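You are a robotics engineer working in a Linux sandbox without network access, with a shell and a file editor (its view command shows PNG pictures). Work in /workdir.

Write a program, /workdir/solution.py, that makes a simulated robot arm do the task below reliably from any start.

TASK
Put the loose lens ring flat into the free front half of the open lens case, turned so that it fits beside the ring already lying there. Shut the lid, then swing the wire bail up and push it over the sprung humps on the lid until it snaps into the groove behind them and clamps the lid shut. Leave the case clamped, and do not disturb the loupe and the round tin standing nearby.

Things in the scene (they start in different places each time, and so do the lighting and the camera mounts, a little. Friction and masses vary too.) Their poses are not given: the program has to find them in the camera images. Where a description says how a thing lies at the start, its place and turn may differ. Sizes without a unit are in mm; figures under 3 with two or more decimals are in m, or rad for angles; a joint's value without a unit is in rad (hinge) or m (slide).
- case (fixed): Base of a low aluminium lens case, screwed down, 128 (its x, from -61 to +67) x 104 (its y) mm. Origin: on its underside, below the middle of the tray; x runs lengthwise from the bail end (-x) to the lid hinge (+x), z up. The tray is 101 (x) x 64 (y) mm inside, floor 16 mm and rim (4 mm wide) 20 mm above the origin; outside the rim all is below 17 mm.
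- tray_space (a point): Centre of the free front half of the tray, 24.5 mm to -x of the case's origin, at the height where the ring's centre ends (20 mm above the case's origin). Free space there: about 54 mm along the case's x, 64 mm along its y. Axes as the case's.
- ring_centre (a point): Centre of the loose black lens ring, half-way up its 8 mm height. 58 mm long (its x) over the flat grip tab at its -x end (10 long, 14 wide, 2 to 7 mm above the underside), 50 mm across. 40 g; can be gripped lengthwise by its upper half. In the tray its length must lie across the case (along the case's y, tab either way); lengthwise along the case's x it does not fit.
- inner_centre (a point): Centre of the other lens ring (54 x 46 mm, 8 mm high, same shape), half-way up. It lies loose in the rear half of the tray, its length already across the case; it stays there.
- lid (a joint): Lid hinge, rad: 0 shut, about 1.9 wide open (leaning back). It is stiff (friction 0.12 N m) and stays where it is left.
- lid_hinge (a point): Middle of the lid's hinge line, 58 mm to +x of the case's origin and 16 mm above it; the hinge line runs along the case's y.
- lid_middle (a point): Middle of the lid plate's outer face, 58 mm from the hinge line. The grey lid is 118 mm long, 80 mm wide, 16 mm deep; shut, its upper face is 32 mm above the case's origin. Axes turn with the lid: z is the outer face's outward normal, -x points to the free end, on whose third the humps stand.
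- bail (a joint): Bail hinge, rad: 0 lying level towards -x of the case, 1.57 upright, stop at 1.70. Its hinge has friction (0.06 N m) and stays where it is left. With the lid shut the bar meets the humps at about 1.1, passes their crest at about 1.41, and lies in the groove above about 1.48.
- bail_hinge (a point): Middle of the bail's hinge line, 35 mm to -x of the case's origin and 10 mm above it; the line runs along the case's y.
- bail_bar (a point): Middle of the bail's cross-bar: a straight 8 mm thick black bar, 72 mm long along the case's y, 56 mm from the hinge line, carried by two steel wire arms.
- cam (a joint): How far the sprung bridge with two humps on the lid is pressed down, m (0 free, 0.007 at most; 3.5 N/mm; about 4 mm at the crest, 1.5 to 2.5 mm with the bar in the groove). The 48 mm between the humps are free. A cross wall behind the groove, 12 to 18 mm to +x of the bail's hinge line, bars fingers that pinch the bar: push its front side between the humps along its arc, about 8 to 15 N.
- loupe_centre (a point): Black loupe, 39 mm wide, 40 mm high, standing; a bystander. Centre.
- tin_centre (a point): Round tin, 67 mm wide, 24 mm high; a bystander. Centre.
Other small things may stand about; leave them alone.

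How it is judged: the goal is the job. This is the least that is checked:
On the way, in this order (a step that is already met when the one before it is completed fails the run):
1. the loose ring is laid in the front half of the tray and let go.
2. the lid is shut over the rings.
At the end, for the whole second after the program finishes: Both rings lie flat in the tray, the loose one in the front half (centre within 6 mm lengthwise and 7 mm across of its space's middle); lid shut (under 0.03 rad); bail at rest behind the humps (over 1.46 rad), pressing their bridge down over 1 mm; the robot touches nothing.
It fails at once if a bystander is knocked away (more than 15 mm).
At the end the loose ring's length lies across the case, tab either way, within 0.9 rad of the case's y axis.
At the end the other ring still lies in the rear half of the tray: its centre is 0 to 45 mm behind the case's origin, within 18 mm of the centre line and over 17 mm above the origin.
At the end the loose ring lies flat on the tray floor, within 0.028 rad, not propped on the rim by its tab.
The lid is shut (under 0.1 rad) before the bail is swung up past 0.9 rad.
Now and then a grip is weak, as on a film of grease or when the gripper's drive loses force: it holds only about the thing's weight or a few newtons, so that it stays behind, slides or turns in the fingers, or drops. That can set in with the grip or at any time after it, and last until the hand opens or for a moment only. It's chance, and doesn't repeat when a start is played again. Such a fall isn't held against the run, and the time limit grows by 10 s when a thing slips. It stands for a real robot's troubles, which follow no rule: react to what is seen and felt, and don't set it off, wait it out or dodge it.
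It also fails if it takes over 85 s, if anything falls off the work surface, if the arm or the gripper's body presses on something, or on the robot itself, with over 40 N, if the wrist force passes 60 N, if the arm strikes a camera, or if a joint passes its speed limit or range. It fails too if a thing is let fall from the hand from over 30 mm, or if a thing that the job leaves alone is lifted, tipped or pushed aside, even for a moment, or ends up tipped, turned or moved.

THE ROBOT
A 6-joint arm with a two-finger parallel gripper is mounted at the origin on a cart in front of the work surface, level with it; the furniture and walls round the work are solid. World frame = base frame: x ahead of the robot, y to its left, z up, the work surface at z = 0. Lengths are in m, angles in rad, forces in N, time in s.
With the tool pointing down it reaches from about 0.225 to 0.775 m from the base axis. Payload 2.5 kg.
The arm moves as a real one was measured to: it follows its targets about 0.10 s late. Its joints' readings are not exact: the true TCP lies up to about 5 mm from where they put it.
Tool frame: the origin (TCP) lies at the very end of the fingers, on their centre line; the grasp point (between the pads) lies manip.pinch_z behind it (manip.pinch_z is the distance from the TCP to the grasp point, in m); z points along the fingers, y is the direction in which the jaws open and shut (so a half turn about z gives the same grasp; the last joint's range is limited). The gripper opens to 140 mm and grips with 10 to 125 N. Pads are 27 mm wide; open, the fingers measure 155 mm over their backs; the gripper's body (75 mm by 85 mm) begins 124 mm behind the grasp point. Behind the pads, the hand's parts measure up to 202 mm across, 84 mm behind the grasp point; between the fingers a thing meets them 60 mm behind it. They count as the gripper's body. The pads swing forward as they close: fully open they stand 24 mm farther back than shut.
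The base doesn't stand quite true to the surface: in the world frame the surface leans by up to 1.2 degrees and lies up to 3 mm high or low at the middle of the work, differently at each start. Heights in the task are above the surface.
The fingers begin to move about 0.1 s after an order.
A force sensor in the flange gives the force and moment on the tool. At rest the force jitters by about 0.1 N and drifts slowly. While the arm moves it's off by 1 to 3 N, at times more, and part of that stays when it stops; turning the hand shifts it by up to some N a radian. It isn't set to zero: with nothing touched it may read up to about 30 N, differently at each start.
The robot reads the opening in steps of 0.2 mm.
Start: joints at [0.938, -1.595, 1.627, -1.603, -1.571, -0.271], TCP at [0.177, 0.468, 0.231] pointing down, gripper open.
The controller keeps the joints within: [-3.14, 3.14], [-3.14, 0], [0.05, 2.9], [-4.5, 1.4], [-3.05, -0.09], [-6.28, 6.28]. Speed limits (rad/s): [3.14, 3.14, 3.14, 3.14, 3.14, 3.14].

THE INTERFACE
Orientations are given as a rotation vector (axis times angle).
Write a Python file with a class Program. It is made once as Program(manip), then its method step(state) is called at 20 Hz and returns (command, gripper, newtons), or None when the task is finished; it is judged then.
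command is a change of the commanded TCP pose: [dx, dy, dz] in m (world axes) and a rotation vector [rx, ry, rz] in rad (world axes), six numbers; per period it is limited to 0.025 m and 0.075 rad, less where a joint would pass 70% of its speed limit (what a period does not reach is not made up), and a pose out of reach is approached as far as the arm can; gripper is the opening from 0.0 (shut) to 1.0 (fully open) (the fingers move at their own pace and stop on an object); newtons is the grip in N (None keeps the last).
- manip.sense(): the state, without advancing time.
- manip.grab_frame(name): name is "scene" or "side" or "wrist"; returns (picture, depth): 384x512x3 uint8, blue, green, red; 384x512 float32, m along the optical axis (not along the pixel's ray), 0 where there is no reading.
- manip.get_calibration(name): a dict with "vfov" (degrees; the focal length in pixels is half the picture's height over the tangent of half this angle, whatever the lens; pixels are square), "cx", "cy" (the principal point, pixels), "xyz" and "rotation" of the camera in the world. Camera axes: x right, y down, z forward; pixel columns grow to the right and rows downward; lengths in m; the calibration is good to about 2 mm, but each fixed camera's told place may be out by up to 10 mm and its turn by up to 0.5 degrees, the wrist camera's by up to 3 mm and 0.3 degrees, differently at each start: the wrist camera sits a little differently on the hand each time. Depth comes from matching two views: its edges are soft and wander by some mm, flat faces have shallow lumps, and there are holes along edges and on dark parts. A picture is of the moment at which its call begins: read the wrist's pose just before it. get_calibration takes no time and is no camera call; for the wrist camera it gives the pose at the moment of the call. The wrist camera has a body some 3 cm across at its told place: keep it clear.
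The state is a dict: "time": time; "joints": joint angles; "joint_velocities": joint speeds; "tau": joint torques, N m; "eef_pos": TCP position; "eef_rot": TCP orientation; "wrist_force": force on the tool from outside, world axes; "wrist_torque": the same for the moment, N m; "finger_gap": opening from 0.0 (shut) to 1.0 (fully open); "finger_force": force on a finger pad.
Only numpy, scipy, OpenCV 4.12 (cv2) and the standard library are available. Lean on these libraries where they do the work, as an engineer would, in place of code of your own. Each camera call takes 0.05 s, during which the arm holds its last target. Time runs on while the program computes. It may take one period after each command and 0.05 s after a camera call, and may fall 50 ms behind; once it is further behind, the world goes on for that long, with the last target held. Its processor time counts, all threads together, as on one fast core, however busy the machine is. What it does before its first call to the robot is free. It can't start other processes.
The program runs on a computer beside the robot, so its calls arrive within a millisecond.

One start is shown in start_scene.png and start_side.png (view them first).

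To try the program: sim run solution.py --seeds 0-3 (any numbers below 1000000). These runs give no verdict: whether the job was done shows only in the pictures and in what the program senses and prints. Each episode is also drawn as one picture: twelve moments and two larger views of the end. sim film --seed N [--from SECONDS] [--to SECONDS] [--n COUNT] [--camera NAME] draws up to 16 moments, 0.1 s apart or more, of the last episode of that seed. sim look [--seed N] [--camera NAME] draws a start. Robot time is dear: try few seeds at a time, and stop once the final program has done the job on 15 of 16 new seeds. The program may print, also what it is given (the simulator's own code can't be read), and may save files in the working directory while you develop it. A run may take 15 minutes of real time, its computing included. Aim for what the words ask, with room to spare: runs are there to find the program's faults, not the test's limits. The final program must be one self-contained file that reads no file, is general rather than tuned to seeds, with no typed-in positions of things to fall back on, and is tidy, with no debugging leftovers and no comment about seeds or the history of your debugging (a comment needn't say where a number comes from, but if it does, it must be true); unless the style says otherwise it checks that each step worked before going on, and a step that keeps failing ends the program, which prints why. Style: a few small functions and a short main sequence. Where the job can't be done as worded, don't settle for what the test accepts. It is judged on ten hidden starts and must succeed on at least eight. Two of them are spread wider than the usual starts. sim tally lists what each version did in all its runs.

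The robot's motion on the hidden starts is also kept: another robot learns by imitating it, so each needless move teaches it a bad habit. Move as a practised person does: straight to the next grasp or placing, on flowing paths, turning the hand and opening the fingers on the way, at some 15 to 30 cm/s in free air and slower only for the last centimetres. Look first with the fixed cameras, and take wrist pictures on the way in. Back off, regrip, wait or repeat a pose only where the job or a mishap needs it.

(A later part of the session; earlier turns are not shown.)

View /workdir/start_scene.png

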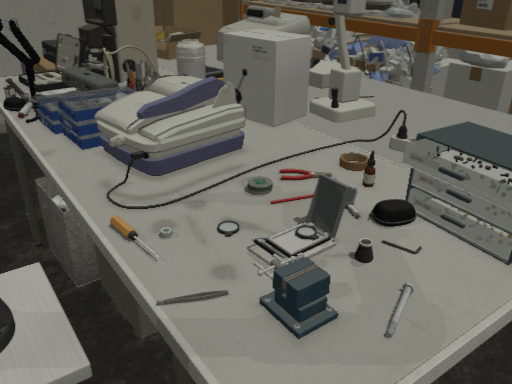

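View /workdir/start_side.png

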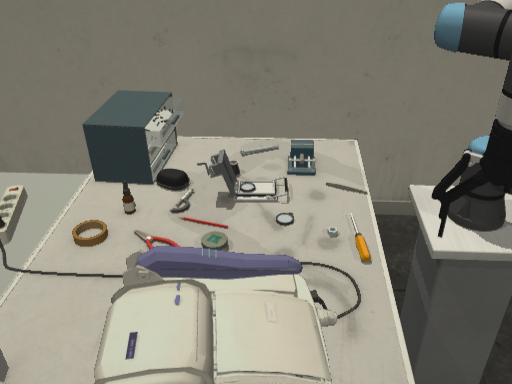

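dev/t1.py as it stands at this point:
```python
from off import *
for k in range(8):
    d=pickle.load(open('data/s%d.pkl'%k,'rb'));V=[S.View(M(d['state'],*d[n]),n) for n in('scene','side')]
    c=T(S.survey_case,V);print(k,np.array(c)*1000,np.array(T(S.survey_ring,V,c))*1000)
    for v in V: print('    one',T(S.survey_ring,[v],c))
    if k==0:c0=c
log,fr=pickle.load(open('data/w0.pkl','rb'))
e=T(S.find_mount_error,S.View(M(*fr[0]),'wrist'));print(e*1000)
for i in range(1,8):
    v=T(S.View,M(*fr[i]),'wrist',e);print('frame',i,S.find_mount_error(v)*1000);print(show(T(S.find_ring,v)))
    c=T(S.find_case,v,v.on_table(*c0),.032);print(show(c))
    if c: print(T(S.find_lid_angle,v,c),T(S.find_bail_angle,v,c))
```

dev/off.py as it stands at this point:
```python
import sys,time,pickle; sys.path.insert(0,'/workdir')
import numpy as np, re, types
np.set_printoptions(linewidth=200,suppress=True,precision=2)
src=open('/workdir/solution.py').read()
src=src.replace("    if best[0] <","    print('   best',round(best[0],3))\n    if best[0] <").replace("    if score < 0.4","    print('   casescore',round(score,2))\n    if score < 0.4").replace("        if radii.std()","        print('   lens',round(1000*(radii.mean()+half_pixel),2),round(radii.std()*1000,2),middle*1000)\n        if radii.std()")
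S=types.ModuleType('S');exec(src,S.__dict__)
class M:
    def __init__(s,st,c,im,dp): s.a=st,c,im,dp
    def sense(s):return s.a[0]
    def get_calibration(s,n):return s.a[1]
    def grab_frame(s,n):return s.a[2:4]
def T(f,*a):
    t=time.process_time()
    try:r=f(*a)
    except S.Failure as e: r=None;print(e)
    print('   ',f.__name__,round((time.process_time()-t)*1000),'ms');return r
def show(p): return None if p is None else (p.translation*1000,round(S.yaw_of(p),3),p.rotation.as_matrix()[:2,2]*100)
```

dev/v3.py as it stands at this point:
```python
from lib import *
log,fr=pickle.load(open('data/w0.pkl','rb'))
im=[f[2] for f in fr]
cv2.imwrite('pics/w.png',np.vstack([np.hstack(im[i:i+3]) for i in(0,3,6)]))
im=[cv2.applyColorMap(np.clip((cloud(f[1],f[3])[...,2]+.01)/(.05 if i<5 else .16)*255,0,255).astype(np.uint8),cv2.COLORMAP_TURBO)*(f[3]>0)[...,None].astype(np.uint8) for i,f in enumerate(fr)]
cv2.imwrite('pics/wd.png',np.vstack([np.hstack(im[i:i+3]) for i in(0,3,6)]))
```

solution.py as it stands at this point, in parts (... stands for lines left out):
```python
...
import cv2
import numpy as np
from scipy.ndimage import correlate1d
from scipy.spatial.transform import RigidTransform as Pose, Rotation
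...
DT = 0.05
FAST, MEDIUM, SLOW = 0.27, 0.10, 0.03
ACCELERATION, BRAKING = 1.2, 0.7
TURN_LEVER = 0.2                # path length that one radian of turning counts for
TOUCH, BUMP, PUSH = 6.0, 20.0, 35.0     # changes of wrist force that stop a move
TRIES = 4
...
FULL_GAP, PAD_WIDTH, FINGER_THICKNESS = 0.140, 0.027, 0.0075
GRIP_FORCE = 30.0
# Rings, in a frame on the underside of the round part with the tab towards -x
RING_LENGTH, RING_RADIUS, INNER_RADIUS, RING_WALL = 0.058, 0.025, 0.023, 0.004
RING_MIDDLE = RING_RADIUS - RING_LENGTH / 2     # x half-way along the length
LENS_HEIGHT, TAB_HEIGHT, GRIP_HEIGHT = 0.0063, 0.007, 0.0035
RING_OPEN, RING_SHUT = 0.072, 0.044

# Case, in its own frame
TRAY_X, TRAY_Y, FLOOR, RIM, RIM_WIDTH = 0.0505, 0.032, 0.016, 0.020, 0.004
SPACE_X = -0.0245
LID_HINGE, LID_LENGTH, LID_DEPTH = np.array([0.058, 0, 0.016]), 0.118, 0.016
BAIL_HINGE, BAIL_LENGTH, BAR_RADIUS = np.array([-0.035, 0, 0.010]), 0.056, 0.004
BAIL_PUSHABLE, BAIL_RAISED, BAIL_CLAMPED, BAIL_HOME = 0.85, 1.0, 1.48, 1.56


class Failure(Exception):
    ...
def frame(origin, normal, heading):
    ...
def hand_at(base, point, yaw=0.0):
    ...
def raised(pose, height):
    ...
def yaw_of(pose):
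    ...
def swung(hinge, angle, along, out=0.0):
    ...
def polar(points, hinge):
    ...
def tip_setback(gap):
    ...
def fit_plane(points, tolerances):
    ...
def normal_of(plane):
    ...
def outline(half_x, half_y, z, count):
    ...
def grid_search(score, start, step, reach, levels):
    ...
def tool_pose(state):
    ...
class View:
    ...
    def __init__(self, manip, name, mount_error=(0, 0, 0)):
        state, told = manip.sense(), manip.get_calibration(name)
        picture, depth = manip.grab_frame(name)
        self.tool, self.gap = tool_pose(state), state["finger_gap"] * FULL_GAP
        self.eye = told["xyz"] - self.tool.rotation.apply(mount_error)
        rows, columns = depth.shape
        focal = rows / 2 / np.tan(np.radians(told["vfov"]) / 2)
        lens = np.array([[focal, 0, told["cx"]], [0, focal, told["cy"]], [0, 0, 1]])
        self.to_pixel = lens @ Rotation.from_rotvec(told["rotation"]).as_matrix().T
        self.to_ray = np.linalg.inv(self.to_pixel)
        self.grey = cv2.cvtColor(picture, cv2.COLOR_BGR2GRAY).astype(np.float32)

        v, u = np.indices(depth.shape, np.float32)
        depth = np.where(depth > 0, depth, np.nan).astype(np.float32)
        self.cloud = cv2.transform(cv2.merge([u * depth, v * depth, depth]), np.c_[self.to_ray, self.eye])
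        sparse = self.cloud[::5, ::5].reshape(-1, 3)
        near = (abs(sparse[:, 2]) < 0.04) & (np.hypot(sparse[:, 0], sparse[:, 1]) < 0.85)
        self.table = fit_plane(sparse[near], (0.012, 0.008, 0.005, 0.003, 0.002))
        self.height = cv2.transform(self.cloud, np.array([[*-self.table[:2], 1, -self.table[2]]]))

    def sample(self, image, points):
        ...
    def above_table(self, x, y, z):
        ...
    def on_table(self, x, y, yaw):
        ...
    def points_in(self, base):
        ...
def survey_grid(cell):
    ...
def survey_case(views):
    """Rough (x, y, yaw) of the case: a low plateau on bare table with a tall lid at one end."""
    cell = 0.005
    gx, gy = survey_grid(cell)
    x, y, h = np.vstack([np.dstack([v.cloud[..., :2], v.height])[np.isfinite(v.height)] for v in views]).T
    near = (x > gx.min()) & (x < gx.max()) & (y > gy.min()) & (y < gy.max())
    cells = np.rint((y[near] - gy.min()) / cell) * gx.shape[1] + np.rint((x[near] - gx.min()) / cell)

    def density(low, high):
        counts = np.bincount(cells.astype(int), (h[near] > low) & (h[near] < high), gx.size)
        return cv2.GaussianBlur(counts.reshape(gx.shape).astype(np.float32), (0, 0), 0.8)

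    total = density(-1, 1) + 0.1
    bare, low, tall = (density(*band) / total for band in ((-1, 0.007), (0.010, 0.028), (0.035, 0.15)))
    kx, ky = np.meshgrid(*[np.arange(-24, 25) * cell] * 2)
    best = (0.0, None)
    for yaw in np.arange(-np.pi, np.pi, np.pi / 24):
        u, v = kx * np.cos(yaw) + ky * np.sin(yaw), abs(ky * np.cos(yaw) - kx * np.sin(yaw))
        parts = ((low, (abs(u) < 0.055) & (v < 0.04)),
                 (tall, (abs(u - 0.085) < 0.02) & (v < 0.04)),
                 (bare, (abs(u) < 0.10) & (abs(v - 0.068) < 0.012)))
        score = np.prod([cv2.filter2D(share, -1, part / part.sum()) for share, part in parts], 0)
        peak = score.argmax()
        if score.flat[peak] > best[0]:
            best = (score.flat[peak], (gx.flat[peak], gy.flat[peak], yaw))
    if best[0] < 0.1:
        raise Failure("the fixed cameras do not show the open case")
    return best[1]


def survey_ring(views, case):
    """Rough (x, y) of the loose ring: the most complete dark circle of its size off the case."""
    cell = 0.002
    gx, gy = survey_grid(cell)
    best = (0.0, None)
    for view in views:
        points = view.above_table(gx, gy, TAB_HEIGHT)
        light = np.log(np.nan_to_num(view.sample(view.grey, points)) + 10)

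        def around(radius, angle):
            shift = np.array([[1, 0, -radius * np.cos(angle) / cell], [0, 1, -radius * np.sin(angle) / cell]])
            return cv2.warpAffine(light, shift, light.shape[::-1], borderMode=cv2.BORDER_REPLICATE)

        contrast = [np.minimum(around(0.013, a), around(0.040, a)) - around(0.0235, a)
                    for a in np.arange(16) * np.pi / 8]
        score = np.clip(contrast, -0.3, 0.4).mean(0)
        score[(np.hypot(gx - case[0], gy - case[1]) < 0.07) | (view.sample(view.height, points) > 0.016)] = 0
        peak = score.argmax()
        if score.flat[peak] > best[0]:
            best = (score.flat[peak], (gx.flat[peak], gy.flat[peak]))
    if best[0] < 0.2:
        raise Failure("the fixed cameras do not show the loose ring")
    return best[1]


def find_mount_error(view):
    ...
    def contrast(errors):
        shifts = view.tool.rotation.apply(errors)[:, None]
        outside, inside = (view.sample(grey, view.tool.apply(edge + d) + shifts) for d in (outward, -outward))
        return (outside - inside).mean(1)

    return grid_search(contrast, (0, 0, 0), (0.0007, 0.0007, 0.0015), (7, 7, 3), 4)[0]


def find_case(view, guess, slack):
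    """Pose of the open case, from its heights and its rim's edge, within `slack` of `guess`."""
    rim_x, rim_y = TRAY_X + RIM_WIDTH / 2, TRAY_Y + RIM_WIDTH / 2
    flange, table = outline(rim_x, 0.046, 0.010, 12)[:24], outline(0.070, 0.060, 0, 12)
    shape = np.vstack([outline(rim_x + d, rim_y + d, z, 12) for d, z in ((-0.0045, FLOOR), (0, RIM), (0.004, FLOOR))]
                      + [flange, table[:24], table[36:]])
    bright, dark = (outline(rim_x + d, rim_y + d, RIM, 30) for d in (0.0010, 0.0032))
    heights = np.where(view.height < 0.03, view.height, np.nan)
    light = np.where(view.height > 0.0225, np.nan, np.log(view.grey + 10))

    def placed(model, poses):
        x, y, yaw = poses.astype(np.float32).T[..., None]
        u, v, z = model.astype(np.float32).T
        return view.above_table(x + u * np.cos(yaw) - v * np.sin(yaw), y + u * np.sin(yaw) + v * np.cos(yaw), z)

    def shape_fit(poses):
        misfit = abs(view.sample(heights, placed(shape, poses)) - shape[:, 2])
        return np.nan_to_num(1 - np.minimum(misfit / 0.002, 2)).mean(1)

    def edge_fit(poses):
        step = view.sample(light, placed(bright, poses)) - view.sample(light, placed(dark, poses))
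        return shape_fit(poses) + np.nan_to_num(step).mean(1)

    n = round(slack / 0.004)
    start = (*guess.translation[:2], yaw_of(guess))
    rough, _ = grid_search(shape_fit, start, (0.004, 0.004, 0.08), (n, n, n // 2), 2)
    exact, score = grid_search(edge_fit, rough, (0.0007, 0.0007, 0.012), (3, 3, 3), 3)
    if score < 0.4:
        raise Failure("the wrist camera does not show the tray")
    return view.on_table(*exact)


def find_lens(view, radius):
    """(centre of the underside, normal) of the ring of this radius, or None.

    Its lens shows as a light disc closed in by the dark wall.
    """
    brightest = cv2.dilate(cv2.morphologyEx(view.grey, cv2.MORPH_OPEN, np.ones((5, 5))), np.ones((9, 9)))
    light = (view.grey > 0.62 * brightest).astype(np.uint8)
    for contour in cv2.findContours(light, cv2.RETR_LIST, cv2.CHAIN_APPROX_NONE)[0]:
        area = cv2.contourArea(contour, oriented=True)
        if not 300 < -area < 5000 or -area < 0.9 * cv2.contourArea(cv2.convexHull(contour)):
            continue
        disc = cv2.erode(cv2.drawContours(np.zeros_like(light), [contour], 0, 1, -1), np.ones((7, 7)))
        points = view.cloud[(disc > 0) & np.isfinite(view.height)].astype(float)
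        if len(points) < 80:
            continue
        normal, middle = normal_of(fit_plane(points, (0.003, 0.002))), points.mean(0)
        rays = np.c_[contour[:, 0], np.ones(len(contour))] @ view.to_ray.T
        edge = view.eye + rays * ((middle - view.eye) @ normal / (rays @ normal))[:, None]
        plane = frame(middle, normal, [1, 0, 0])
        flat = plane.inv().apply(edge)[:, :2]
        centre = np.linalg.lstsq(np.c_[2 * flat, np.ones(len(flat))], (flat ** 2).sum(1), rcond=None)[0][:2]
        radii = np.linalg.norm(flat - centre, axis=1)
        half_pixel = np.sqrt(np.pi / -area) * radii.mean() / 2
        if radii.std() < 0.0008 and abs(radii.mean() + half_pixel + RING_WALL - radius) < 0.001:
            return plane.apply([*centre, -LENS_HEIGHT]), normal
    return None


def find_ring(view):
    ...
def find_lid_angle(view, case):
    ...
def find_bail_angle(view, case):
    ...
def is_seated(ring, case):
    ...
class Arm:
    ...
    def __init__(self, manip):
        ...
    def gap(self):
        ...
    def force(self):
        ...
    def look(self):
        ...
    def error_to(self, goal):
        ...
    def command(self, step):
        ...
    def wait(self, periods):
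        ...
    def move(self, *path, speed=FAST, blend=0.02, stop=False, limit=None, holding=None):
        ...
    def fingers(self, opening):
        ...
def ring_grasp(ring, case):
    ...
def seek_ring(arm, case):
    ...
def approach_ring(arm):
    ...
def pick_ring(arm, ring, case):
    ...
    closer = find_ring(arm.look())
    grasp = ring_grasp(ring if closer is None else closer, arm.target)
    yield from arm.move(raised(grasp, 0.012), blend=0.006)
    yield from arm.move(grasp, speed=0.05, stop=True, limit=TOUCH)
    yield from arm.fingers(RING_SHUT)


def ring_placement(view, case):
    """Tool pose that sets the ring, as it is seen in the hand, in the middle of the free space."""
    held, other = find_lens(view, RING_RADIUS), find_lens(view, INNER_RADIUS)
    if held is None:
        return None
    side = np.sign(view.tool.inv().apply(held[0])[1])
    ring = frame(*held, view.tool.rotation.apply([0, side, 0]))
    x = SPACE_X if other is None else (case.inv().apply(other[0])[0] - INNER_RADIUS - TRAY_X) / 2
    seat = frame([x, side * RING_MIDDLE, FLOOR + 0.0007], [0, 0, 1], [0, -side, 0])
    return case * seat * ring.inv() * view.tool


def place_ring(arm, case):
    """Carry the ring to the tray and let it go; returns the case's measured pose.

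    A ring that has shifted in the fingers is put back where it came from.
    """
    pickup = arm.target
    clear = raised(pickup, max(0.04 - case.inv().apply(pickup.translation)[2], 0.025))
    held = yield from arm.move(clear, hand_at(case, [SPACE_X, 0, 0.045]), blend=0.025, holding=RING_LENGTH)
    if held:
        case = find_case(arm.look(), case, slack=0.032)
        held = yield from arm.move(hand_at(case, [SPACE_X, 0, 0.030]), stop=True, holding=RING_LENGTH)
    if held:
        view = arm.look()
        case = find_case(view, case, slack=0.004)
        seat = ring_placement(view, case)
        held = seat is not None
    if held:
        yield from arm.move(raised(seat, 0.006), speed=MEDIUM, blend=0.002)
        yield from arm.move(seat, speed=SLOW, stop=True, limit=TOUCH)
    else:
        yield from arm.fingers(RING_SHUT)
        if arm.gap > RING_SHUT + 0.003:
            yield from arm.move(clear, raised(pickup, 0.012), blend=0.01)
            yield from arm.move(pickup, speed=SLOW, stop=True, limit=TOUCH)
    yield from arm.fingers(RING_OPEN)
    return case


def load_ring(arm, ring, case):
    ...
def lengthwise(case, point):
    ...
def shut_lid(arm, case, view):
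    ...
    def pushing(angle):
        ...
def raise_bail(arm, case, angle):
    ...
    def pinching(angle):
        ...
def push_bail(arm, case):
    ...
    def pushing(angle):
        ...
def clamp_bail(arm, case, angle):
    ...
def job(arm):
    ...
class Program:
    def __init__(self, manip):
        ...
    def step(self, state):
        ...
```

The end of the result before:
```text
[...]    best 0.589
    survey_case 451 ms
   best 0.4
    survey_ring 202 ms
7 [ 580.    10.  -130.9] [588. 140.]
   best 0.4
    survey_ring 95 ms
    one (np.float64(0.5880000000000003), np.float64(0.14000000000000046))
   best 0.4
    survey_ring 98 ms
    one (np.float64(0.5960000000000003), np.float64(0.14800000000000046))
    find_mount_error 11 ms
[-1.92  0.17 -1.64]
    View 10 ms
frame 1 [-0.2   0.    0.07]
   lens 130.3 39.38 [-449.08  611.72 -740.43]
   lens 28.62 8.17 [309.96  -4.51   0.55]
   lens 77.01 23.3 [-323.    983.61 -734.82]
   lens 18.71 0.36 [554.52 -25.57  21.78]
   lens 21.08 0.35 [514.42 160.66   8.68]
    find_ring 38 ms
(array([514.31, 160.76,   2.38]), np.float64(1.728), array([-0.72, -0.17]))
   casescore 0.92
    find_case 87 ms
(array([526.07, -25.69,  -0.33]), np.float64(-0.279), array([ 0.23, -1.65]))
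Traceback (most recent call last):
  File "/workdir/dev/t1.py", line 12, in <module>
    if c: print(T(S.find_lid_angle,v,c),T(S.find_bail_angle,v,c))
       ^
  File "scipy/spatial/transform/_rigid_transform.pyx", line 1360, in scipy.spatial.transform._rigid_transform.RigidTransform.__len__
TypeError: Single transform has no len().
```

```bash
cd /workdir; python3 - <<'E'
s=open('solution.py').read()
s=s.replace("    cell = 0.005\n","    cell = 0.008\n").replace("np.arange(-24, 25) * cell","np.arange(-15, 16) * cell").replace("(0, 0), 0.8)","(0, 0), 0.6)")
s=s.replace("score = np.clip(contrast, -0.3, 0.4).mean(0)","score = np.tanh(2 * np.array(contrast)).mean(0)").replace("    cell = 0.002\n","    cell = 0.003\n")
s=s.replace("if best[0] < 0.2:","if best[0] < 0.4:")
open('solution.py','w').write(s)
s=open('dev/off.py').read()
s=s.replace("S=types","src=src.replace('        peak = score.argmax()\\n        if score.flat[peak] > best[0]:\\n            best = (score.flat[peak], (gx.flat[peak], gy.flat[peak]))','        peak = score.argmax();print(\"   1st,2nd\",score.max(),np.nanmax(score[np.hypot(gx-gx.flat[peak],gy-gy.flat[peak])>.03]))\\n        if score.flat[peak] > best[0]:\\n            best = (score.flat[peak], (gx.flat[peak], gy.flat[peak]))')\nS=types")
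open('dev/off.py','w').write(s)
E
sed -i 's/if c: print/if c is not None: print/; /one/d' dev/t1.py; OMP_NUM_THREADS=1 python3 dev/t1.py | grep -v "lens [0-9.]* [1-9]"
```

```text
   best 0.559
    survey_case 294 ms
   1st,2nd 0.7129646 0.3038888
   1st,2nd 0.81106657 0.32608047
   best 0.811
    survey_ring 101 ms
0 [ 530.   -32.  -261.8] [511. 161.]
   best 0.542
    survey_case 289 ms
   1st,2nd 0.8575375 0.3708725
   1st,2nd 0.80828446 0.2404089
   best 0.858
    survey_ring 96 ms
1 [562.  -88.  261.8] [568.  71.]
   best 0.549
    survey_case 286 ms
   1st,2nd 0.81215817 0.41714877
   1st,2nd 0.8503344 0.3230416
   best 0.85
    survey_ring 106 ms
2 [ 586.   -64.  -261.8] [643. 155.]
   best 0.459
    survey_case 301 ms
   1st,2nd 0.8680199 0.37594122
   1st,2nd 0.87085915 0.25566337
   best 0.871
    survey_ring 99 ms
3 [562. -96.  -0.] [625. 104.]
   best 0.556
    survey_case 305 ms
   1st,2nd 0.8138867 0.3404547
   1st,2nd 0.8362328 0.28227812
   best 0.836
    survey_ring 94 ms
4 [ 554.   -96.  -261.8] [592. 149.]
   best 0.582
    survey_case 304 ms
   1st,2nd 0.87130004 0.4273987
   1st,2nd 0.8738744 0.3502692
   best 0.874
    survey_ring 94 ms
5 [ 602.   -64.  -130.9] [505. 152.]
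   best 0.614
    survey_case 301 ms
   1st,2nd 0.8457374 0.29566348
   1st,2nd 0.8703567 0.2718512
   best 0.87
    survey_ring 93 ms
6 [546.  56.  -0.] [562. 164.]
   best 0.61
    survey_case 295 ms
   1st,2nd 0.8231343 0.40150964
   1st,2nd 0.8544607 0.28250042
   best 0.854
    survey_ring 94 ms
7 [ 578.     8.  -130.9] [595. 149.]
    find_mount_error 11 ms
[-1.92  0.17 -1.64]
    View 9 ms
frame 1 [-0.2   0.    0.07]
   lens 18.71 0.36 [554.52 -25.57  21.78]
   lens 21.08 0.35 [514.42 160.66   8.68]
    find_ring 45 ms
(array([514.31, 160.76,   2.38]), np.float64(1.728), array([-0.72, -0.17]))
   casescore 0.92
    find_case 144 ms
(array([526.11, -25.71,  -0.33]), np.float64(-0.28), array([ 0.23, -1.65]))
    View 10 ms
frame 2 [-0.09 -0.04  0.1 ]
   lens 20.82 0.25 [514.66 159.68   9.4 ]
    find_ring 18 ms
(array([514.4 , 159.73,   3.1 ]), np.float64(1.745), array([ 0.14, -1.51]))
   casescore 0.84
    find_case 63 ms
(array([526.  , -25.98,   0.39]), np.float64(-0.298), array([ 0.14, -1.67]))
    View 10 ms
frame 3 [0.04 0.   0.05]
   lens 20.68 0.49 [514.44 160.17  10.07]
    find_ring 34 ms
(array([514.17, 160.21,   3.77]), np.float64(1.728), array([ 1.23, -0.39]))
   casescore 1.31
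    find_case 77 ms
(array([526.11, -24.73,   1.06]), np.float64(-0.278), array([-0.05, -1.66]))
    View 9 ms
frame 4 [-0.48 -0.07  0.07]
   lens 20.33 0.73 [514.99 160.35  10.32]
    find_ring 21 ms
(array([514.43, 160.25,   4.02]), np.float64(1.71), array([ 0.12, -0.7 ]))
   casescore 1.44
    find_case 71 ms
(array([526.17, -25.01,   1.29]), np.float64(-0.279), array([-0.06, -1.66]))
    View 11 ms
frame 5 [ 0.16 -1.83 -0.24]
   lens 18.9 0.25 [553.64 -25.55  22.77]
    find_ring 19 ms
None
   casescore 1.1
    find_case 73 ms
(array([526.  , -24.31,   0.93]), np.float64(-0.278), array([ 0.43, -1.25]))
    View 9 ms
frame 6 [ 0.   -0.17  0.6 ]
   lens 18.75 0.75 [553.2  -25.54  23.45]
   lens 20.86 0.3 [512.83 159.86   9.84]
    find_ring 33 ms
(array([512.81, 159.79,   3.54]), np.float64(1.745), array([-0.05, -2.  ]))
   casescore 1.08
    find_case 70 ms
(array([525.38, -24.73,   1.53]), np.float64(-0.274), array([ 0.42, -1.24]))
    View 8 ms
frame 7 [ 0.68 -2.1  -2.74]
   lens 18.6 0.49 [552.47 -26.06  24.04]
    find_ring 8 ms
None
   casescore 0.67
    find_case 70 ms
(array([524.29, -26.13,   1.85]), np.float64(-0.291), array([ 0.58, -1.32]))
```

```bash
cd /workdir; sed -i 's/if best\[0\] < 0.4:/if best[0] < 0.5:/' solution.py; cat > dev/wrap_tail.py <<'E'

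# ---- development logging
import pickle, inspect, time as _t
np.set_printoptions(linewidth=200,suppress=True,precision=2)
_L={'steps':[],'frames':[],'ev':[]}
_now=[0.0]
def _show(r):
    if isinstance(r,Pose): return 'P%s yaw %.3f n %s'%(r.translation*1000,yaw_of(r),r.rotation.as_matrix()[:2,2]*100)
    if isinstance(r,tuple): return str([_show(x) for x in r])
    if isinstance(r,np.ndarray): return str(r*1000)
    if isinstance(r,float): return '%.3f'%r
    return str(r) if not isinstance(r,View) else ''
def _wrap(n):
    f=globals()[n]
    if inspect.isgeneratorfunction(f):
        def g(*a,**k):
            _L['ev'].append((_now[0],n));print('%.2f > %s'%(_now[0],n));return (yield from f(*a,**k))
    else:
        def g(*a,**k):
            r=f(*a,**k);s=_show(r)
            if n=='is_seated': s+=' '+_show(a[1].inv()*a[0])
            if n=='ring_placement' and r is not None: s='in case '+_show(a[1].inv()*r)+' held '+str(a[0].tool.inv().apply(find_lens(a[0],RING_RADIUS)[0])*1000)+' gap %.1f'%(a[0].gap*1000)
            if n=='find_case': _L['case']=r.as_matrix()
            print('%.2f     %s %s'%(_now[0],n,s));return r
    globals()[n]=g
for _n in 'survey_case survey_ring find_mount_error find_case find_ring find_lid_angle find_bail_angle is_seated ring_placement pick_ring place_ring seek_ring shut_lid raise_bail push_bail'.split():
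    if _n in globals(): _wrap(_n)
_mv=Arm.move
def _move(s,*a,**k):
    r=yield from _mv(s,*a,**k)
    if not r: print('%.2f     move cut short'%_now[0],k,'gap %.1f'%(s.gap*1000))
    return r
Arm.move=_move
class _M:
    def __init__(s,m): s.m=m
    def sense(s): s.st=s.m.sense();return s.st
    def get_calibration(s,n): s.c=s.m.get_calibration(n);return s.c
    def grab_frame(s,n):
        r=s.m.grab_frame(n);_L['frames'].append((s.st,s.c,r[0],r[1],n));return r
_P=Program
class Program(_P):
    def __init__(s,m): _P.__init__(s,_M(m))
    def step(s,st):
        _now[0]=st['time']
        r=_P.step(s,st)
        _L['steps'].append((st,r,s.arm.target.as_matrix()))
        if r is None:
            _L['mount']=s.arm.mount_error
            k='%05d'%int(_L['frames'][0][1]['xyz'][0]*1e6%1e5);print('log',k)
            pickle.dump(_L,open('/workdir/data/run_%s.pkl'%k,'wb'))
        return r
E
cat > dev/go.sh <<'E'
cd /workdir; cat solution.py $2 dev/wrap_tail.py > dev/logged.py; sim run dev/logged.py --seeds $1
E
bash dev/go.sh 0-0
```

```text
seed 0: ran (8.75 s, 0.05 s of it while the program computed)
  peaks (forces smoothed over 0.04 s; joint_speed as a share of its limit): {'wrist_N': 29.42, 'joint_speed': 0.28}
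  printed:
    0.00     survey_case ['0.530', '-0.032', '-0.262']
    0.00     survey_ring ['0.511', '0.161']
    1.65     find_mount_error [-2.03  0.17 -1.74]
    1.65     find_ring P[512.66 159.94   3.31] yaw 1.710 n [ 0.15 -1.04]
    1.65 > pick_ring
    2.40     find_ring P[514.58 160.02   2.86] yaw 1.745 n [-0.05 -1.87]
    3.40 > place_ring
    4.35     find_case P[533.02 -27.13   1.09] yaw -0.276 n [ 0.01 -1.65]
    4.90     find_case P[532.83 -27.08   1.33] yaw -0.282 n [-0.07 -1.67]
    4.90     ring_placement in case P[-26.56  -0.33  17.19] yaw -0.000 n [-0.14 -0.43] held [-0.1  -4.33  0.47] gap 56.0
    5.35     move cut short {'speed': 0.03, 'stop': True, 'limit': 6.0} gap 56.0
    5.60 > seek_ring
    5.85     find_ring P[509.53 -16.3   21.48] yaw 1.296 n [-17.41   0.49]
    5.85     is_seated False P[-25.45   4.19  19.98] yaw 1.578 n [-17.25  -2.78]
    The ring is not seated in the tray.
    5.85 > pick_ring
    6.15     find_ring P[509.68 -16.08  21.27] yaw 1.278 n [-17.36   0.54]
    7.20 > place_ring
    Stopped: the hand bumped into something.
    log 45377
seed 0 drawn, picture: /workdir/pics/film_10_0.png
1 run
```

```bash
cd /workdir; cat > dev/fr.py <<'E'
from off import *
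import cv2
L=pickle.load(open('data/run_%s.pkl'%sys.argv[1],'rb'))
F=[f for f in L['frames'] if f[4]=='wrist']
if len(sys.argv)>2: F=[F[int(i)] for i in sys.argv[2:]]
ims=[]
for f in F:
    im=(255*(f[2]/255.)**.7).astype(np.uint8)
    if len(sys.argv)>2: im=cv2.resize(im[60:348,96:416],None,fx=2.5,fy=2.5,interpolation=2)
    cv2.putText(im,'%.2f'%f[0]['time'],(5,20),0,.6,(0,0,255),2);ims.append(im)
n=2 if len(sys.argv)>2 else 4
while len(ims)%n: ims.append(ims[0]*0)
cv2.imwrite('pics/f.png',np.vstack([np.hstack(ims[i:i+n]) for i in range(0,len(ims),n)]))
E
cat > dev/tr.py <<'E'
from off import *
L=pickle.load(open('data/run_%s.pkl'%sys.argv[1],'rb'));a,b=map(float,sys.argv[2:4])
C=S.Pose.from_matrix(L['case']).inv();f0=L['steps'][0][0];b0=S.tool_pose(f0).rotation.inv().apply(f0['wrist_force'])
for st,r,T in L['steps']:
    if a<=st['time']<=b:
        p=S.tool_pose(st);F=C.rotation.apply(st['wrist_force']-p.rotation.apply(b0))
        print('%.2f'%st['time'],'cmd',C.apply(T[:3,3])*1000,'at',C.apply(st['eef_pos'])*1000,'yaw %.2f'%S.yaw_of(C*p),'F',F.round(1),'gap %.1f ff %.1f'%(st['finger_gap']*140,st['finger_force']))
E
python3 dev/fr.py 45377 1 2 3 4; python3 dev/tr.py 45377 2.7 7.6
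```

View /workdir/pics/f.png

```text
2.70 cmd [-68.04 171.19  10.52] at [-69.11 171.36  23.89] yaw 0.44 F [-3.2  6.6 -2. ] gap 72.1 ff 0.0
2.75 cmd [-68.   171.15   8.02] at [-68.68 171.17  17.6 ] yaw 0.45 F [-2.9  6.6 -1.9] gap 72.1 ff 0.0
2.80 cmd [-67.96 171.12   5.52] at [-68.45 171.07  13.24] yaw 0.45 F [-2.4  5.9 -1.4] gap 72.1 ff 0.0
2.85 cmd [-67.93 171.08   3.02] at [-68.23 171.07  10.17] yaw 0.45 F [-2.9  5.2 -0.1] gap 72.1 ff 0.0
2.90 cmd [-67.89 171.04   0.52] at [-68.07 171.09   7.55] yaw 0.46 F [-2.5  5.8  0.1] gap 72.1 ff 0.0
2.95 cmd [-67.87 171.02  -1.01] at [-67.99 171.08   5.  ] yaw 0.46 F [-2.7  6.3  0.4] gap 72.1 ff 0.0
3.00 cmd [-67.87 171.02  -1.01] at [-67.92 171.06   2.57] yaw 0.46 F [-3.   5.1 -0.3] gap 72.1 ff 0.0
3.05 cmd [-67.87 171.02  -1.01] at [-67.96 171.02   0.55] yaw 0.46 F [-2.5  5.8 -0.6] gap 72.1 ff 0.0
3.10 cmd [-67.87 171.02  -1.01] at [-68.02 170.96  -0.55] yaw 0.46 F [-2.6  6.6 -0.5] gap 72.1 ff 0.0
3.15 cmd [-67.87 171.02  -1.01] at [-67.98 170.97  -0.92] yaw 0.46 F [-2.6  5.9 -0.9] gap 72.1 ff 0.0
3.20 cmd [-67.87 171.02  -1.01] at [-67.93 171.    -1.01] yaw 0.46 F [-2.8  5.7 -0.3] gap 72.1 ff 0.0
3.25 cmd [-67.87 171.02  -1.01] at [-67.89 171.01  -1.02] yaw 0.46 F [-2.6  5.8 -0.1] gap 72.1 ff 0.0
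3.30 cmd [-67.87 171.02  -1.01] at [-67.88 171.02  -1.02] yaw 0.46 F [-2.7  5.9 -0.4] gap 62.1 ff 0.0
3.35 cmd [-67.87 171.02  -1.01] at [-67.61 171.09  -0.74] yaw 0.46 F [-3.8  5.6  4.5] gap 56.2 ff 29.5
3.40 cmd [-67.88 171.07   1.99] at [-67.63 171.09  -0.73] yaw 0.46 F [-3.3  5.7  3.6] gap 56.2 ff 29.6
3.45 cmd [-67.9  171.16   7.99] at [-67.7  171.07  -0.61] yaw 0.46 F [-2.7  6.  -0.3] gap 56.2 ff 30.0
3.50 cmd [-67.94 171.31  16.99] at [-68.09 170.96   0.59] yaw 0.46 F [-3.2  6.5 -2.5] gap 56.0 ff 30.0
3.55 cmd [-67.42 169.13  24.58] at [-68.3  170.94   4.28] yaw 0.46 F [-2.8  5.5 -3.4] gap 56.0 ff 30.1
3.60 cmd [-66.35 164.65  30.68] at [-68.28 170.93  10.66] yaw 0.46 F [-4.   6.3 -2.8] gap 56.0 ff 30.1
3.65 cmd [-64.75 157.93  35.21] at [-67.76 170.01  18.21] yaw 0.45 F [-4.   7.1 -1.1] gap 56.0 ff 30.1
3.70 cmd [-62.63 149.02  38.07] at [-66.88 167.26  25.22] yaw 0.45 F [-3.3  7.   0.1] gap 56.0 ff 30.1
3.75 cmd [-59.99 137.95  39.19] at [-65.59 162.34  30.95] yaw 0.43 F [-3.6  7.7 -0.6] gap 56.0 ff 30.1
3.80 cmd [-57.16 126.11  39.62] at [-63.82 155.21  35.13] yaw 0.42 F [-2.9  7.4  0.9] gap 56.0 ff 30.1
3.85 cmd [-54.34 114.27  40.06] at [-61.63 145.95  37.62] yaw 0.39 F [-2.5  7.4  0.5] gap 56.0 ff 30.1
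3.90 cmd [-51.52 102.43  40.49] at [-59.04 135.16  38.96] yaw 0.37 F [-2.7  6.6 -1.7] gap 56.0 ff 30.1
3.95 cmd [-48.7   90.58  40.92] at [-56.36 123.65  39.64] yaw 0.34 F [-3.2  7.7 -1.2] gap 56.0 ff 30.1
4.00 cmd [-45.87  78.74  41.35] at [-53.59 111.89  40.13] yaw 0.31 F [-4.4  7.8 -1.1] gap 56.0 ff 30.1
4.05 cmd [-43.05  66.9   41.78] at [-50.79 100.06  40.57] yaw 0.28 F [-2.7  7.5 -0.5] gap 56.0 ff 30.1
4.10 cmd [-40.23  55.06  42.22] at [-47.97  88.21  41.  ] yaw 0.25 F [-2.3  6.8 -0.6] gap 56.0 ff 30.1
4.15 cmd [-37.4   43.21  42.65] at [-45.15  76.37  41.43] yaw 0.22 F [-2.4  7.2 -1.2] gap 56.0 ff 30.1
4.20 cmd [-34.58  31.37  43.08] at [-42.33  64.53  41.86] yaw 0.19 F [-1.6  7.4  0.5] gap 56.0 ff 30.1
4.25 cmd [-32.03  20.66  43.47] at [-39.45  52.7   42.34] yaw 0.16 F [-2.   7.4  0.2] gap 56.0 ff 30.1
4.30 cmd [-29.87  11.62  43.8 ] at [-36.69  40.92  42.73] yaw 0.14 F [-1.9  7.8 -0.5] gap 56.0 ff 30.1
4.35 cmd [-27.69   4.38  41.73] at [-34.02  29.67  43.13] yaw 0.11 F [-1.8  6.9 -1.8] gap 56.0 ff 30.1
4.45 cmd [-25.76  -0.49  37.92] at [-30.29  14.1   43.57] yaw 0.07 F [-2.2  9.5 -0.7] gap 56.0 ff 30.1
4.50 cmd [-24.35  -2.69  33.43] at [-28.77   8.97  42.7 ] yaw 0.05 F [-2.4  8.8 -0.1] gap 56.0 ff 30.1
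4.55 cmd [-23.67  -2.49  29.62] at [-27.03   3.82  40.21] yaw 0.04 F [-1.8  9.3 -0.8] gap 56.0 ff 30.1
4.60 cmd [-23.7   -1.09  28.01] at [-25.45   0.08  36.66] yaw 0.02 F [-1.7  8.3 -0.3] gap 56.0 ff 30.1
4.65 cmd [-24.18  -0.05  29.18] at [-24.47  -1.64  32.83] yaw 0.01 F [-1.5  8.  -1.6] gap 56.0 ff 30.1
4.70 cmd [-24.28  -0.13  29.78] at [-24.11  -1.57  30.11] yaw 0.00 F [-2.1  8.4 -1.3] gap 56.0 ff 30.1
4.75 cmd [-24.28  -0.13  29.78] at [-24.32  -0.89  29.09] yaw 0.00 F [-2.2  8.7 -0.9] gap 56.0 ff 30.1
4.80 cmd [-24.28  -0.13  29.78] at [-24.35  -0.41  29.28] yaw 0.00 F [-2.3  9.1 -0.9] gap 56.0 ff 30.1
4.85 cmd [-24.28  -0.13  29.78] at [-24.31  -0.22  29.56] yaw 0.01 F [-2.1  8.6 -0.7] gap 56.0 ff 30.1
4.90 cmd [-25.25  -0.17  27.01] at [-24.3   -0.16  29.69] yaw 0.01 F [-2.2  9.  -0.8] gap 56.0 ff 30.1
5.00 cmd [-26.47  -0.22  23.49] at [-24.31  -0.18  29.62] yaw 0.01 F [-2.1  8.8  0. ] gap 56.0 ff 30.1
5.05 cmd [-26.49  -0.25  21.99] at [-24.68  -0.19  28.36] yaw 0.00 F [-2.   8.7  0.1] gap 56.0 ff 30.1
5.10 cmd [-26.51  -0.27  20.49] at [-25.49  -0.22  25.95] yaw 0.00 F [-3.1  8.9 -1.3] gap 56.0 ff 30.1
5.15 cmd [-26.53  -0.3   18.99] at [-26.17  -0.21  23.65] yaw 0.00 F [-3.6  8.5  2.5] gap 56.0 ff 30.4
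5.20 cmd [-26.14  -0.21  22.11] at [-26.14  -0.21  22.11] yaw 0.00 F [-4.3  8.6  7.3] gap 56.2 ff 30.7
5.25 cmd [-26.14  -0.21  22.11] at [-26.14  -0.22  20.9 ] yaw 0.00 F [-3.8  8.4  7.7] gap 56.2 ff 30.8
5.30 cmd [-26.14  -0.21  22.11] at [-26.13  -0.2   21.26] yaw 0.00 F [-3.6  9.4  6.2] gap 56.2 ff 30.7
5.35 cmd [-26.14  -0.21  22.11] at [-25.96  -0.19  21.98] yaw 0.00 F [-3.8  9.7  5.1] gap 56.0 ff 30.6
5.40 cmd [-26.14  -0.21  22.11] at [-25.94  -0.19  22.26] yaw 0.00 F [-3.8  9.5  3.7] gap 56.0 ff 30.6
5.45 cmd [-26.14  -0.21  22.11] at [-25.91  -0.19  22.35] yaw 0.00 F [-3.3  9.3  3.9] gap 56.0 ff 30.6
5.50 cmd [-26.14  -0.21  22.11] at [-26.03  -0.2   22.25] yaw 0.00 F [-2.5  8.9 -0.6] gap 65.9 ff 0.0
5.55 cmd [-26.14  -0.21  22.11] at [-26.12  -0.2   22.16] yaw 0.00 F [-2.  9. -0.] gap 71.9 ff 0.0
5.60 cmd [-26.15  -0.16  25.11] at [-26.14  -0.21  22.13] yaw 0.00 F [-2.2  8.7 -0.5] gap 72.1 ff 0.0
5.65 cmd [-26.18  -0.06  31.11] at [-26.24  -0.2   22.24] yaw 0.00 F [-2.4  9.1 -0.9] gap 72.1 ff 0.0
5.70 cmd [-26.21   0.06  38.59] at [-26.42  -0.19  23.65] yaw 0.00 F [-2.1  8.8 -1.8] gap 72.1 ff 0.0
5.75 cmd [-26.2    0.02  49.06] at [-26.54  -0.13  27.36] yaw 0.00 F [-1.8  8.8 -1.3] gap 72.1 ff 0.0
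5.80 cmd [-26.18  -0.06  58.59] at [-26.53  -0.08  33.33] yaw 0.00 F [-1.9  9.2 -1.8] gap 72.1 ff 0.0
5.85 cmd [-26.13  -0.06  66.44] at [-26.47  -0.01  41.52] yaw 0.00 F [-1.8  9.  -1.4] gap 72.1 ff 0.0
5.95 cmd [-26.06   0.03  72.16] at [-25.63  -0.04  56.37] yaw 0.00 F [-0.3  9.4 -0.2] gap 72.1 ff 0.0
6.00 cmd [-25.97   0.18  75.35] at [-25.85  -0.06  61.59] yaw 0.00 F [-0.6 10.2 -0.4] gap 72.1 ff 0.0
6.05 cmd [-25.87   0.38  75.66] at [-25.67  -0.02  67.32] yaw 0.00 F [-1.8  9.1  0.5] gap 72.1 ff 0.0
6.10 cmd [-25.79   0.6   73.  ] at [-25.37   0.08  71.95] yaw 0.00 F [-2.4  9.8  1.2] gap 72.1 ff 0.0
6.15 cmd [-25.71   0.76  67.65] at [-25.19   0.24  74.3 ] yaw 0.00 F [-3.7  9.1  1.4] gap 72.1 ff 0.0
6.25 cmd [-25.65   0.83  59.99] at [-25.91   0.57  73.06] yaw 0.00 F [-5.5  8.3 -0.1] gap 72.1 ff 0.0
6.30 cmd [-25.61   0.81  50.89] at [-25.27   0.64  70.57] yaw 0.00 F [-5.9  7.6  1. ] gap 72.1 ff 0.0
6.35 cmd [-25.59   0.73  42.85] at [-25.18   0.75  65.07] yaw -0.00 F [-6.7  8.   0.8] gap 72.1 ff 0.0
6.40 cmd [-25.57   0.66  36.79] at [-25.48   0.8   57.4 ] yaw -0.00 F [-7.3  8.2 -1.9] gap 72.1 ff 0.0
6.45 cmd [-25.56   0.62  33.65] at [-25.74   0.78  49.38] yaw -0.01 F [-6.8  8.8 -2.3] gap 72.1 ff 0.0
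6.50 cmd [-25.55   0.59  31.15] at [-25.84   0.73  42.31] yaw -0.01 F [-7.   7.8 -2.9] gap 72.1 ff 0.0
6.55 cmd [-25.54   0.55  28.65] at [-25.85   0.66  37.13] yaw -0.01 F [-6.6  7.6 -2.4] gap 72.1 ff 0.0
6.60 cmd [-25.54   0.51  26.15] at [-25.77   0.61  33.54] yaw -0.01 F [-5.9  8.  -1.7] gap 72.1 ff 0.0
6.65 cmd [-25.53   0.47  23.65] at [-25.66   0.57  30.71] yaw -0.01 F [-5.4  8.5 -1.6] gap 72.1 ff 0.0
6.70 cmd [-25.52   0.44  21.16] at [-25.59   0.54  28.14] yaw -0.01 F [-5.   9.  -1.1] gap 72.1 ff 0.0
6.75 cmd [-25.51   0.42  20.22] at [-25.55   0.5   25.63] yaw -0.01 F [-5.9  8.6 -1. ] gap 72.1 ff 0.0
6.80 cmd [-25.51   0.42  20.22] at [-25.52   0.46  23.23] yaw -0.01 F [-6.3  8.3 -1.8] gap 72.1 ff 0.0
6.85 cmd [-25.51   0.42  20.22] at [-25.59   0.44  21.5 ] yaw -0.01 F [-5.4  8.7 -1.7] gap 72.1 ff 0.0
6.90 cmd [-25.51   0.42  20.22] at [-25.65   0.42  20.58] yaw -0.02 F [-6.2  8.5 -0.8] gap 72.1 ff 0.0
6.95 cmd [-25.51   0.42  20.22] at [-25.61   0.42  20.29] yaw -0.02 F [-6.2  8.8 -0.9] gap 72.1 ff 0.0
7.00 cmd [-25.51   0.42  20.22] at [-25.57   0.42  20.21] yaw -0.02 F [-6.2  9.  -1.2] gap 72.1 ff 0.0
7.05 cmd [-25.51   0.42  20.22] at [-25.54   0.43  20.21] yaw -0.02 F [-5.9  8.5 -1.1] gap 72.1 ff 0.0
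7.10 cmd [-25.51   0.42  20.22] at [-25.36  -0.23  20.37] yaw -0.02 F [-12.6  -7.4  18. ] gap 62.3 ff 9.5
7.15 cmd [-25.51   0.42  20.22] at [-24.98  -2.12  21.  ] yaw -0.02 F [-19.1  -8.   21.6] gap 56.6 ff 30.0
7.20 cmd [-25.44   0.39  21.95] at [-25.02  -2.07  21.05] yaw -0.02 F [-17.2  -8.1  19.3] gap 56.6 ff 29.2
7.25 cmd [-25.3    0.33  25.41] at [-25.12  -2.09  21.1 ] yaw -0.02 F [-15.8  -8.4  16.1] gap 56.4 ff 28.5
7.30 cmd [-25.23  -1.15  21.73] at [-25.23  -1.15  21.73] yaw -0.02 F [-5.9  6.9 -1.4] gap 56.0 ff 29.9
7.35 cmd [-25.23  -1.15  21.73] at [-25.32  -0.04  23.12] yaw -0.01 F [-3.1  9.6 -0. ] gap 56.0 ff 30.0
7.40 cmd [-25.23  -1.15  21.73] at [-24.41  -0.53  23.37] yaw -0.01 F [-4.8  8.5 -0.5] gap 56.0 ff 30.0
7.45 cmd [-25.23  -1.15  21.73] at [-25.1   -0.86  22.24] yaw -0.01 F [-6.   8.6 -2.6] gap 56.0 ff 30.0
```

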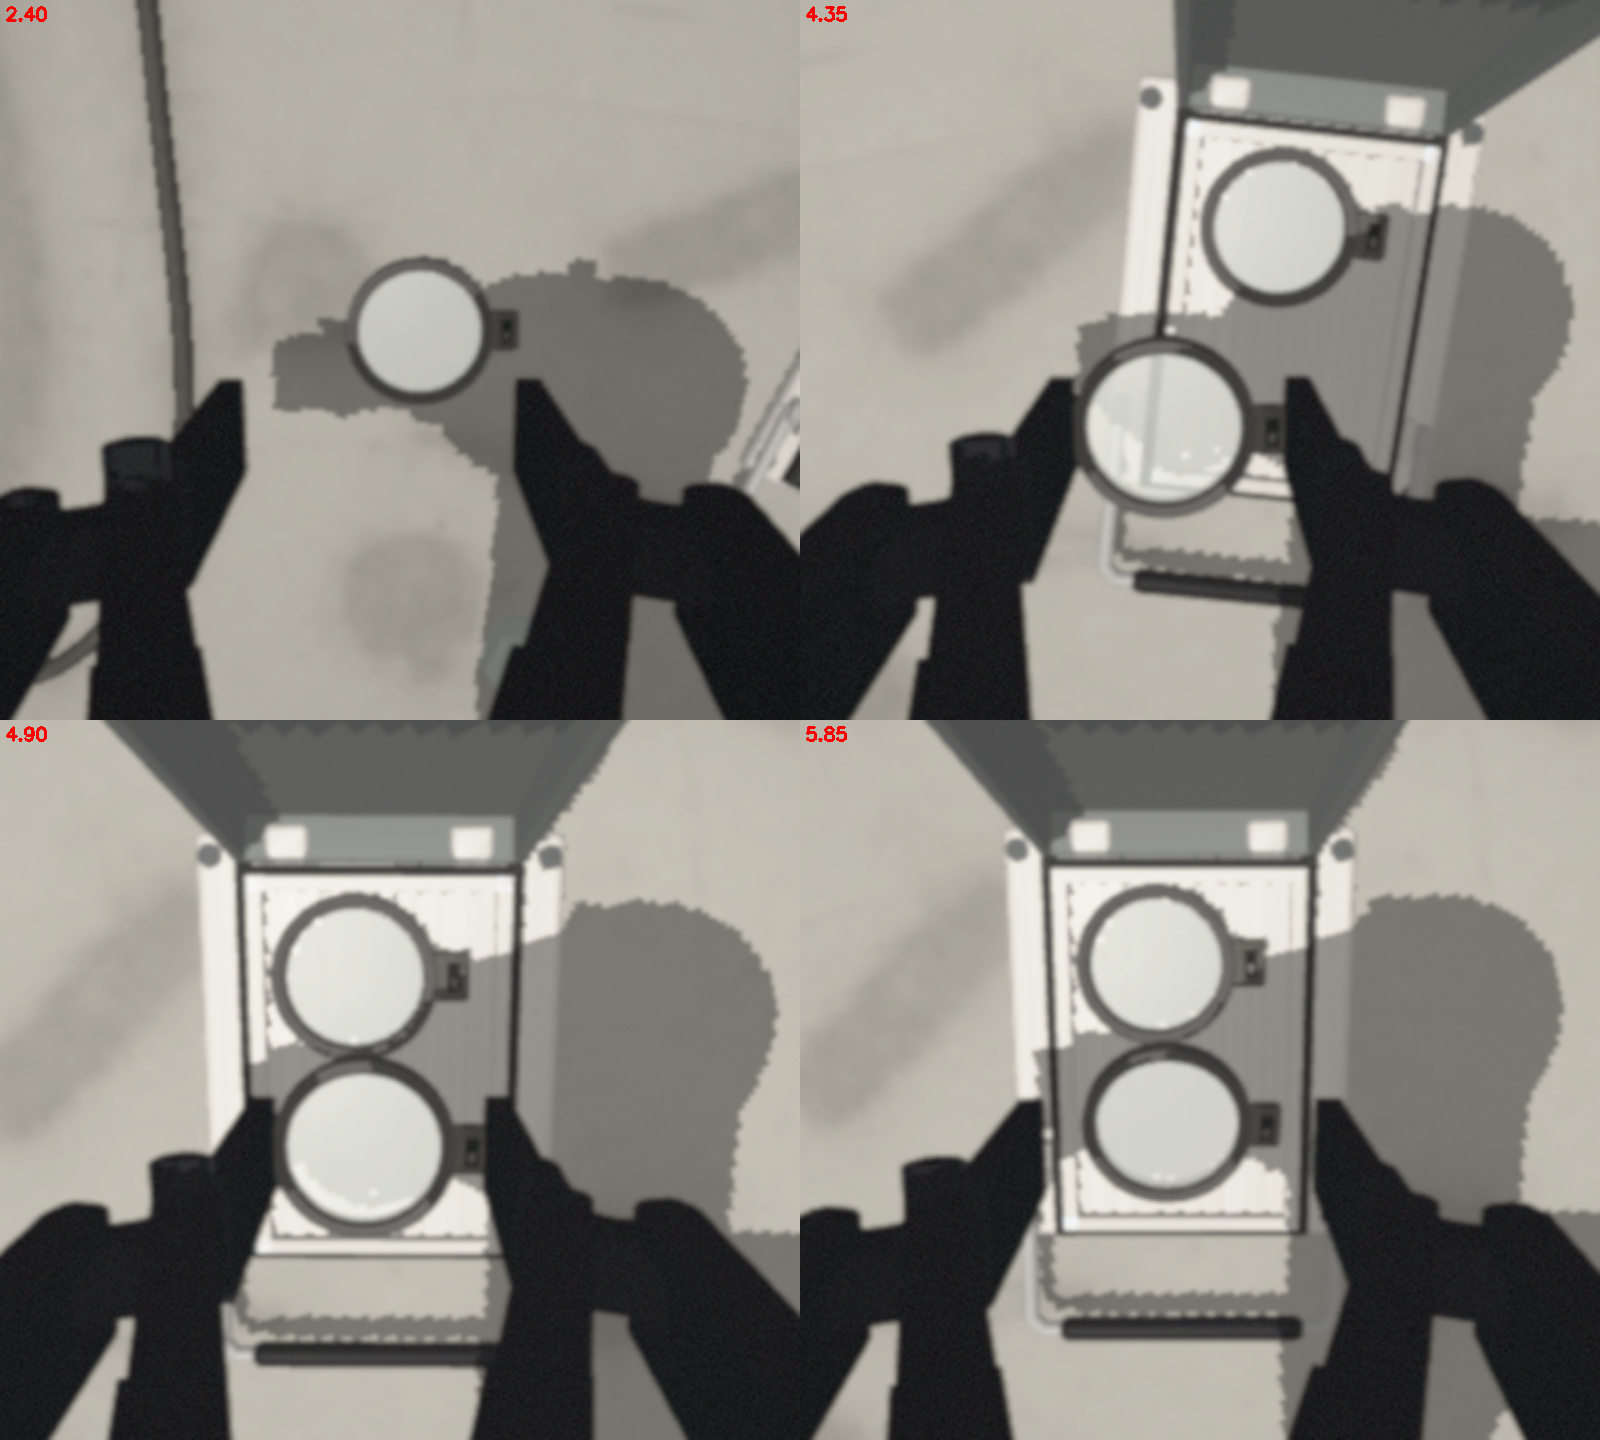

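```bash
cd /workdir; python3 - <<'E'
s=open('solution.py').read()
a=s.index("def find_case(");b=s.index("def find_lens(")
s=s[:a]+'''def find_case(view, guess, slack):
    """Pose of the open case, from its heights and its rim's edge, within `slack` of `guess`."""
    def around_rim(offset, z, count=9):
        return outline(TRAY_X + RIM_WIDTH / 2 + offset, TRAY_Y + RIM_WIDTH / 2 + offset, z, count)

    corners = np.array([(x, y, z) for y in (-0.046, 0.046) for x, z in ((0.055, FLANGE), (0.061, FLANGE), (0.072, 0))])
    front = np.array([(x, y, 0) for x in (-0.063, -0.067) for y in np.linspace(-0.03, 0.03, 7)])
    shape = np.vstack([around_rim(-0.0045, FLOOR), around_rim(0, RIM), around_rim(0.004, FLOOR),
                       around_rim(0.012, FLANGE)[:18], around_rim(0.025, 0)[:18], corners, front])
    bright, dark = around_rim(0.0010, RIM, 16), around_rim(0.0032, RIM, 16)
    heights = np.where(view.height < 0.03, view.height, np.nan)
    light = np.where(view.height > 0.0225, np.nan, np.log(view.grey + 10))

    def placed(model, poses):
        x, y, yaw = poses.astype(np.float32).T[..., None]
        u, v, z = model.astype(np.float32).T
        return view.above_table(x + u * np.cos(yaw) - v * np.sin(yaw), y + u * np.sin(yaw) + v * np.cos(yaw), z)

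    def fit(poses):
        misfit = abs(view.sample(heights, placed(shape, poses)) - shape[:, 2])
        edge = view.sample(light, placed(bright, poses)) - view.sample(light, placed(dark, poses))
        return np.nan_to_num(1 - np.minimum(misfit / 0.002, 2)).mean(1) + np.nan_to_num(edge).mean(1)

    n = round(slack / 0.002)
    start = (*guess.translation[:2], yaw_of(guess))
    best, score = grid_search(fit, start, (0.002, 0.002, 0.045), (n, n, n // 2), 4)
    if score < 0.4:
        raise Failure("the wrist camera does not show the tray")
    return view.on_table(*best)


'''+s[b:]
s=s.replace("TRAY_X, TRAY_Y, FLOOR, RIM, RIM_WIDTH = 0.0505, 0.032, 0.016, 0.020, 0.004","TRAY_X, TRAY_Y, RIM_WIDTH = 0.0505, 0.032, 0.004\nFLANGE, FLOOR, RIM = 0.010, 0.016, 0.020")
s=s.replace("slack=0.032","slack=0.026")
s=s.replace("self.table = fit_plane(sparse[near], (0.012, 0.008, 0.005, 0.003, 0.002))","self.table = fit_plane(sparse[near], (0.012, 0.008, 0.005, 0.003, 0.002)).astype(np.float32)")
open('solution.py','w').write(s)
E
cat > dev/t2.py <<'E'
from off import *
log,fr=pickle.load(open('data/w0.pkl','rb'));L=pickle.load(open('data/run_45377.pkl','rb'))
gs=S.grid_search
def g(score,start,step,reach,levels):
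    r=gs(score,start,step,reach,levels)
    o=np.stack(np.meshgrid(*[np.arange(-n,n+1) for n in reach]),-1).reshape(-1,3)*step+start;s=score(o);far=np.hypot(*(o-r[0])[:,:2].T)>.004
    print('   grid best',s.max().round(2),'far',s[far].max().round(2));return r
S.grid_search=g
rng=np.random.default_rng(0)
for f in fr[1:6]+L['frames'][4:]:
    v=S.View(M(*f[:4]),'wrist',L['mount']);c=T(S.find_case,v,v.on_table(*np.array([.526,-.025,-.28])+rng.uniform(-1,1,3)*[.02,.02,.2]),.026);print(show(c))
E
OMP_NUM_THREADS=1 python3 dev/t2.py
```

```text
   grid best 0.75 far 0.38
   casescore 0.89
    find_case 573 ms
(array([526.28, -25.6 ,  -0.43]), np.float64(-0.27), array([ 0.23, -1.65]))
   grid best 0.75 far 0.42
   casescore 0.82
    find_case 398 ms
(array([525.99, -26.26,   0.29]), np.float64(-0.289), array([ 0.14, -1.67]))
   grid best 1.04 far 0.62
   casescore 1.25
    find_case 563 ms
(array([526.27, -24.75,   0.97]), np.float64(-0.278), array([-0.05, -1.66]))
   grid best 1.07 far 0.75
   casescore 1.39
    find_case 369 ms
(array([526.2 , -25.17,   1.19]), np.float64(-0.276), array([-0.06, -1.66]))
   grid best 1.01 far 0.65
   casescore 1.09
    find_case 381 ms
(array([526.23, -24.2 ,   0.84]), np.float64(-0.274), array([ 0.43, -1.25]))
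   grid best 0.88 far 0.65
   casescore 1.11
    find_case 362 ms
(array([526.23, -25.02,   1.13]), np.float64(-0.279), array([ 0.01, -1.65]))
   grid best 1.03 far 0.59
   casescore 1.19
    find_case 390 ms
(array([526.18, -25.18,   1.35]), np.float64(-0.278), array([-0.07, -1.67]))
   grid best 0.98 far 0.57
   casescore 1.48
    find_case 360 ms
(array([525.85, -24.98,   1.34]), np.float64(-0.284), array([-0.05, -1.68]))
   grid best 1.08 far 0.55
   casescore 1.37
    find_case 388 ms
(array([526.14, -24.85,   1.07]), np.float64(-0.286), array([-0.01, -1.65]))
```

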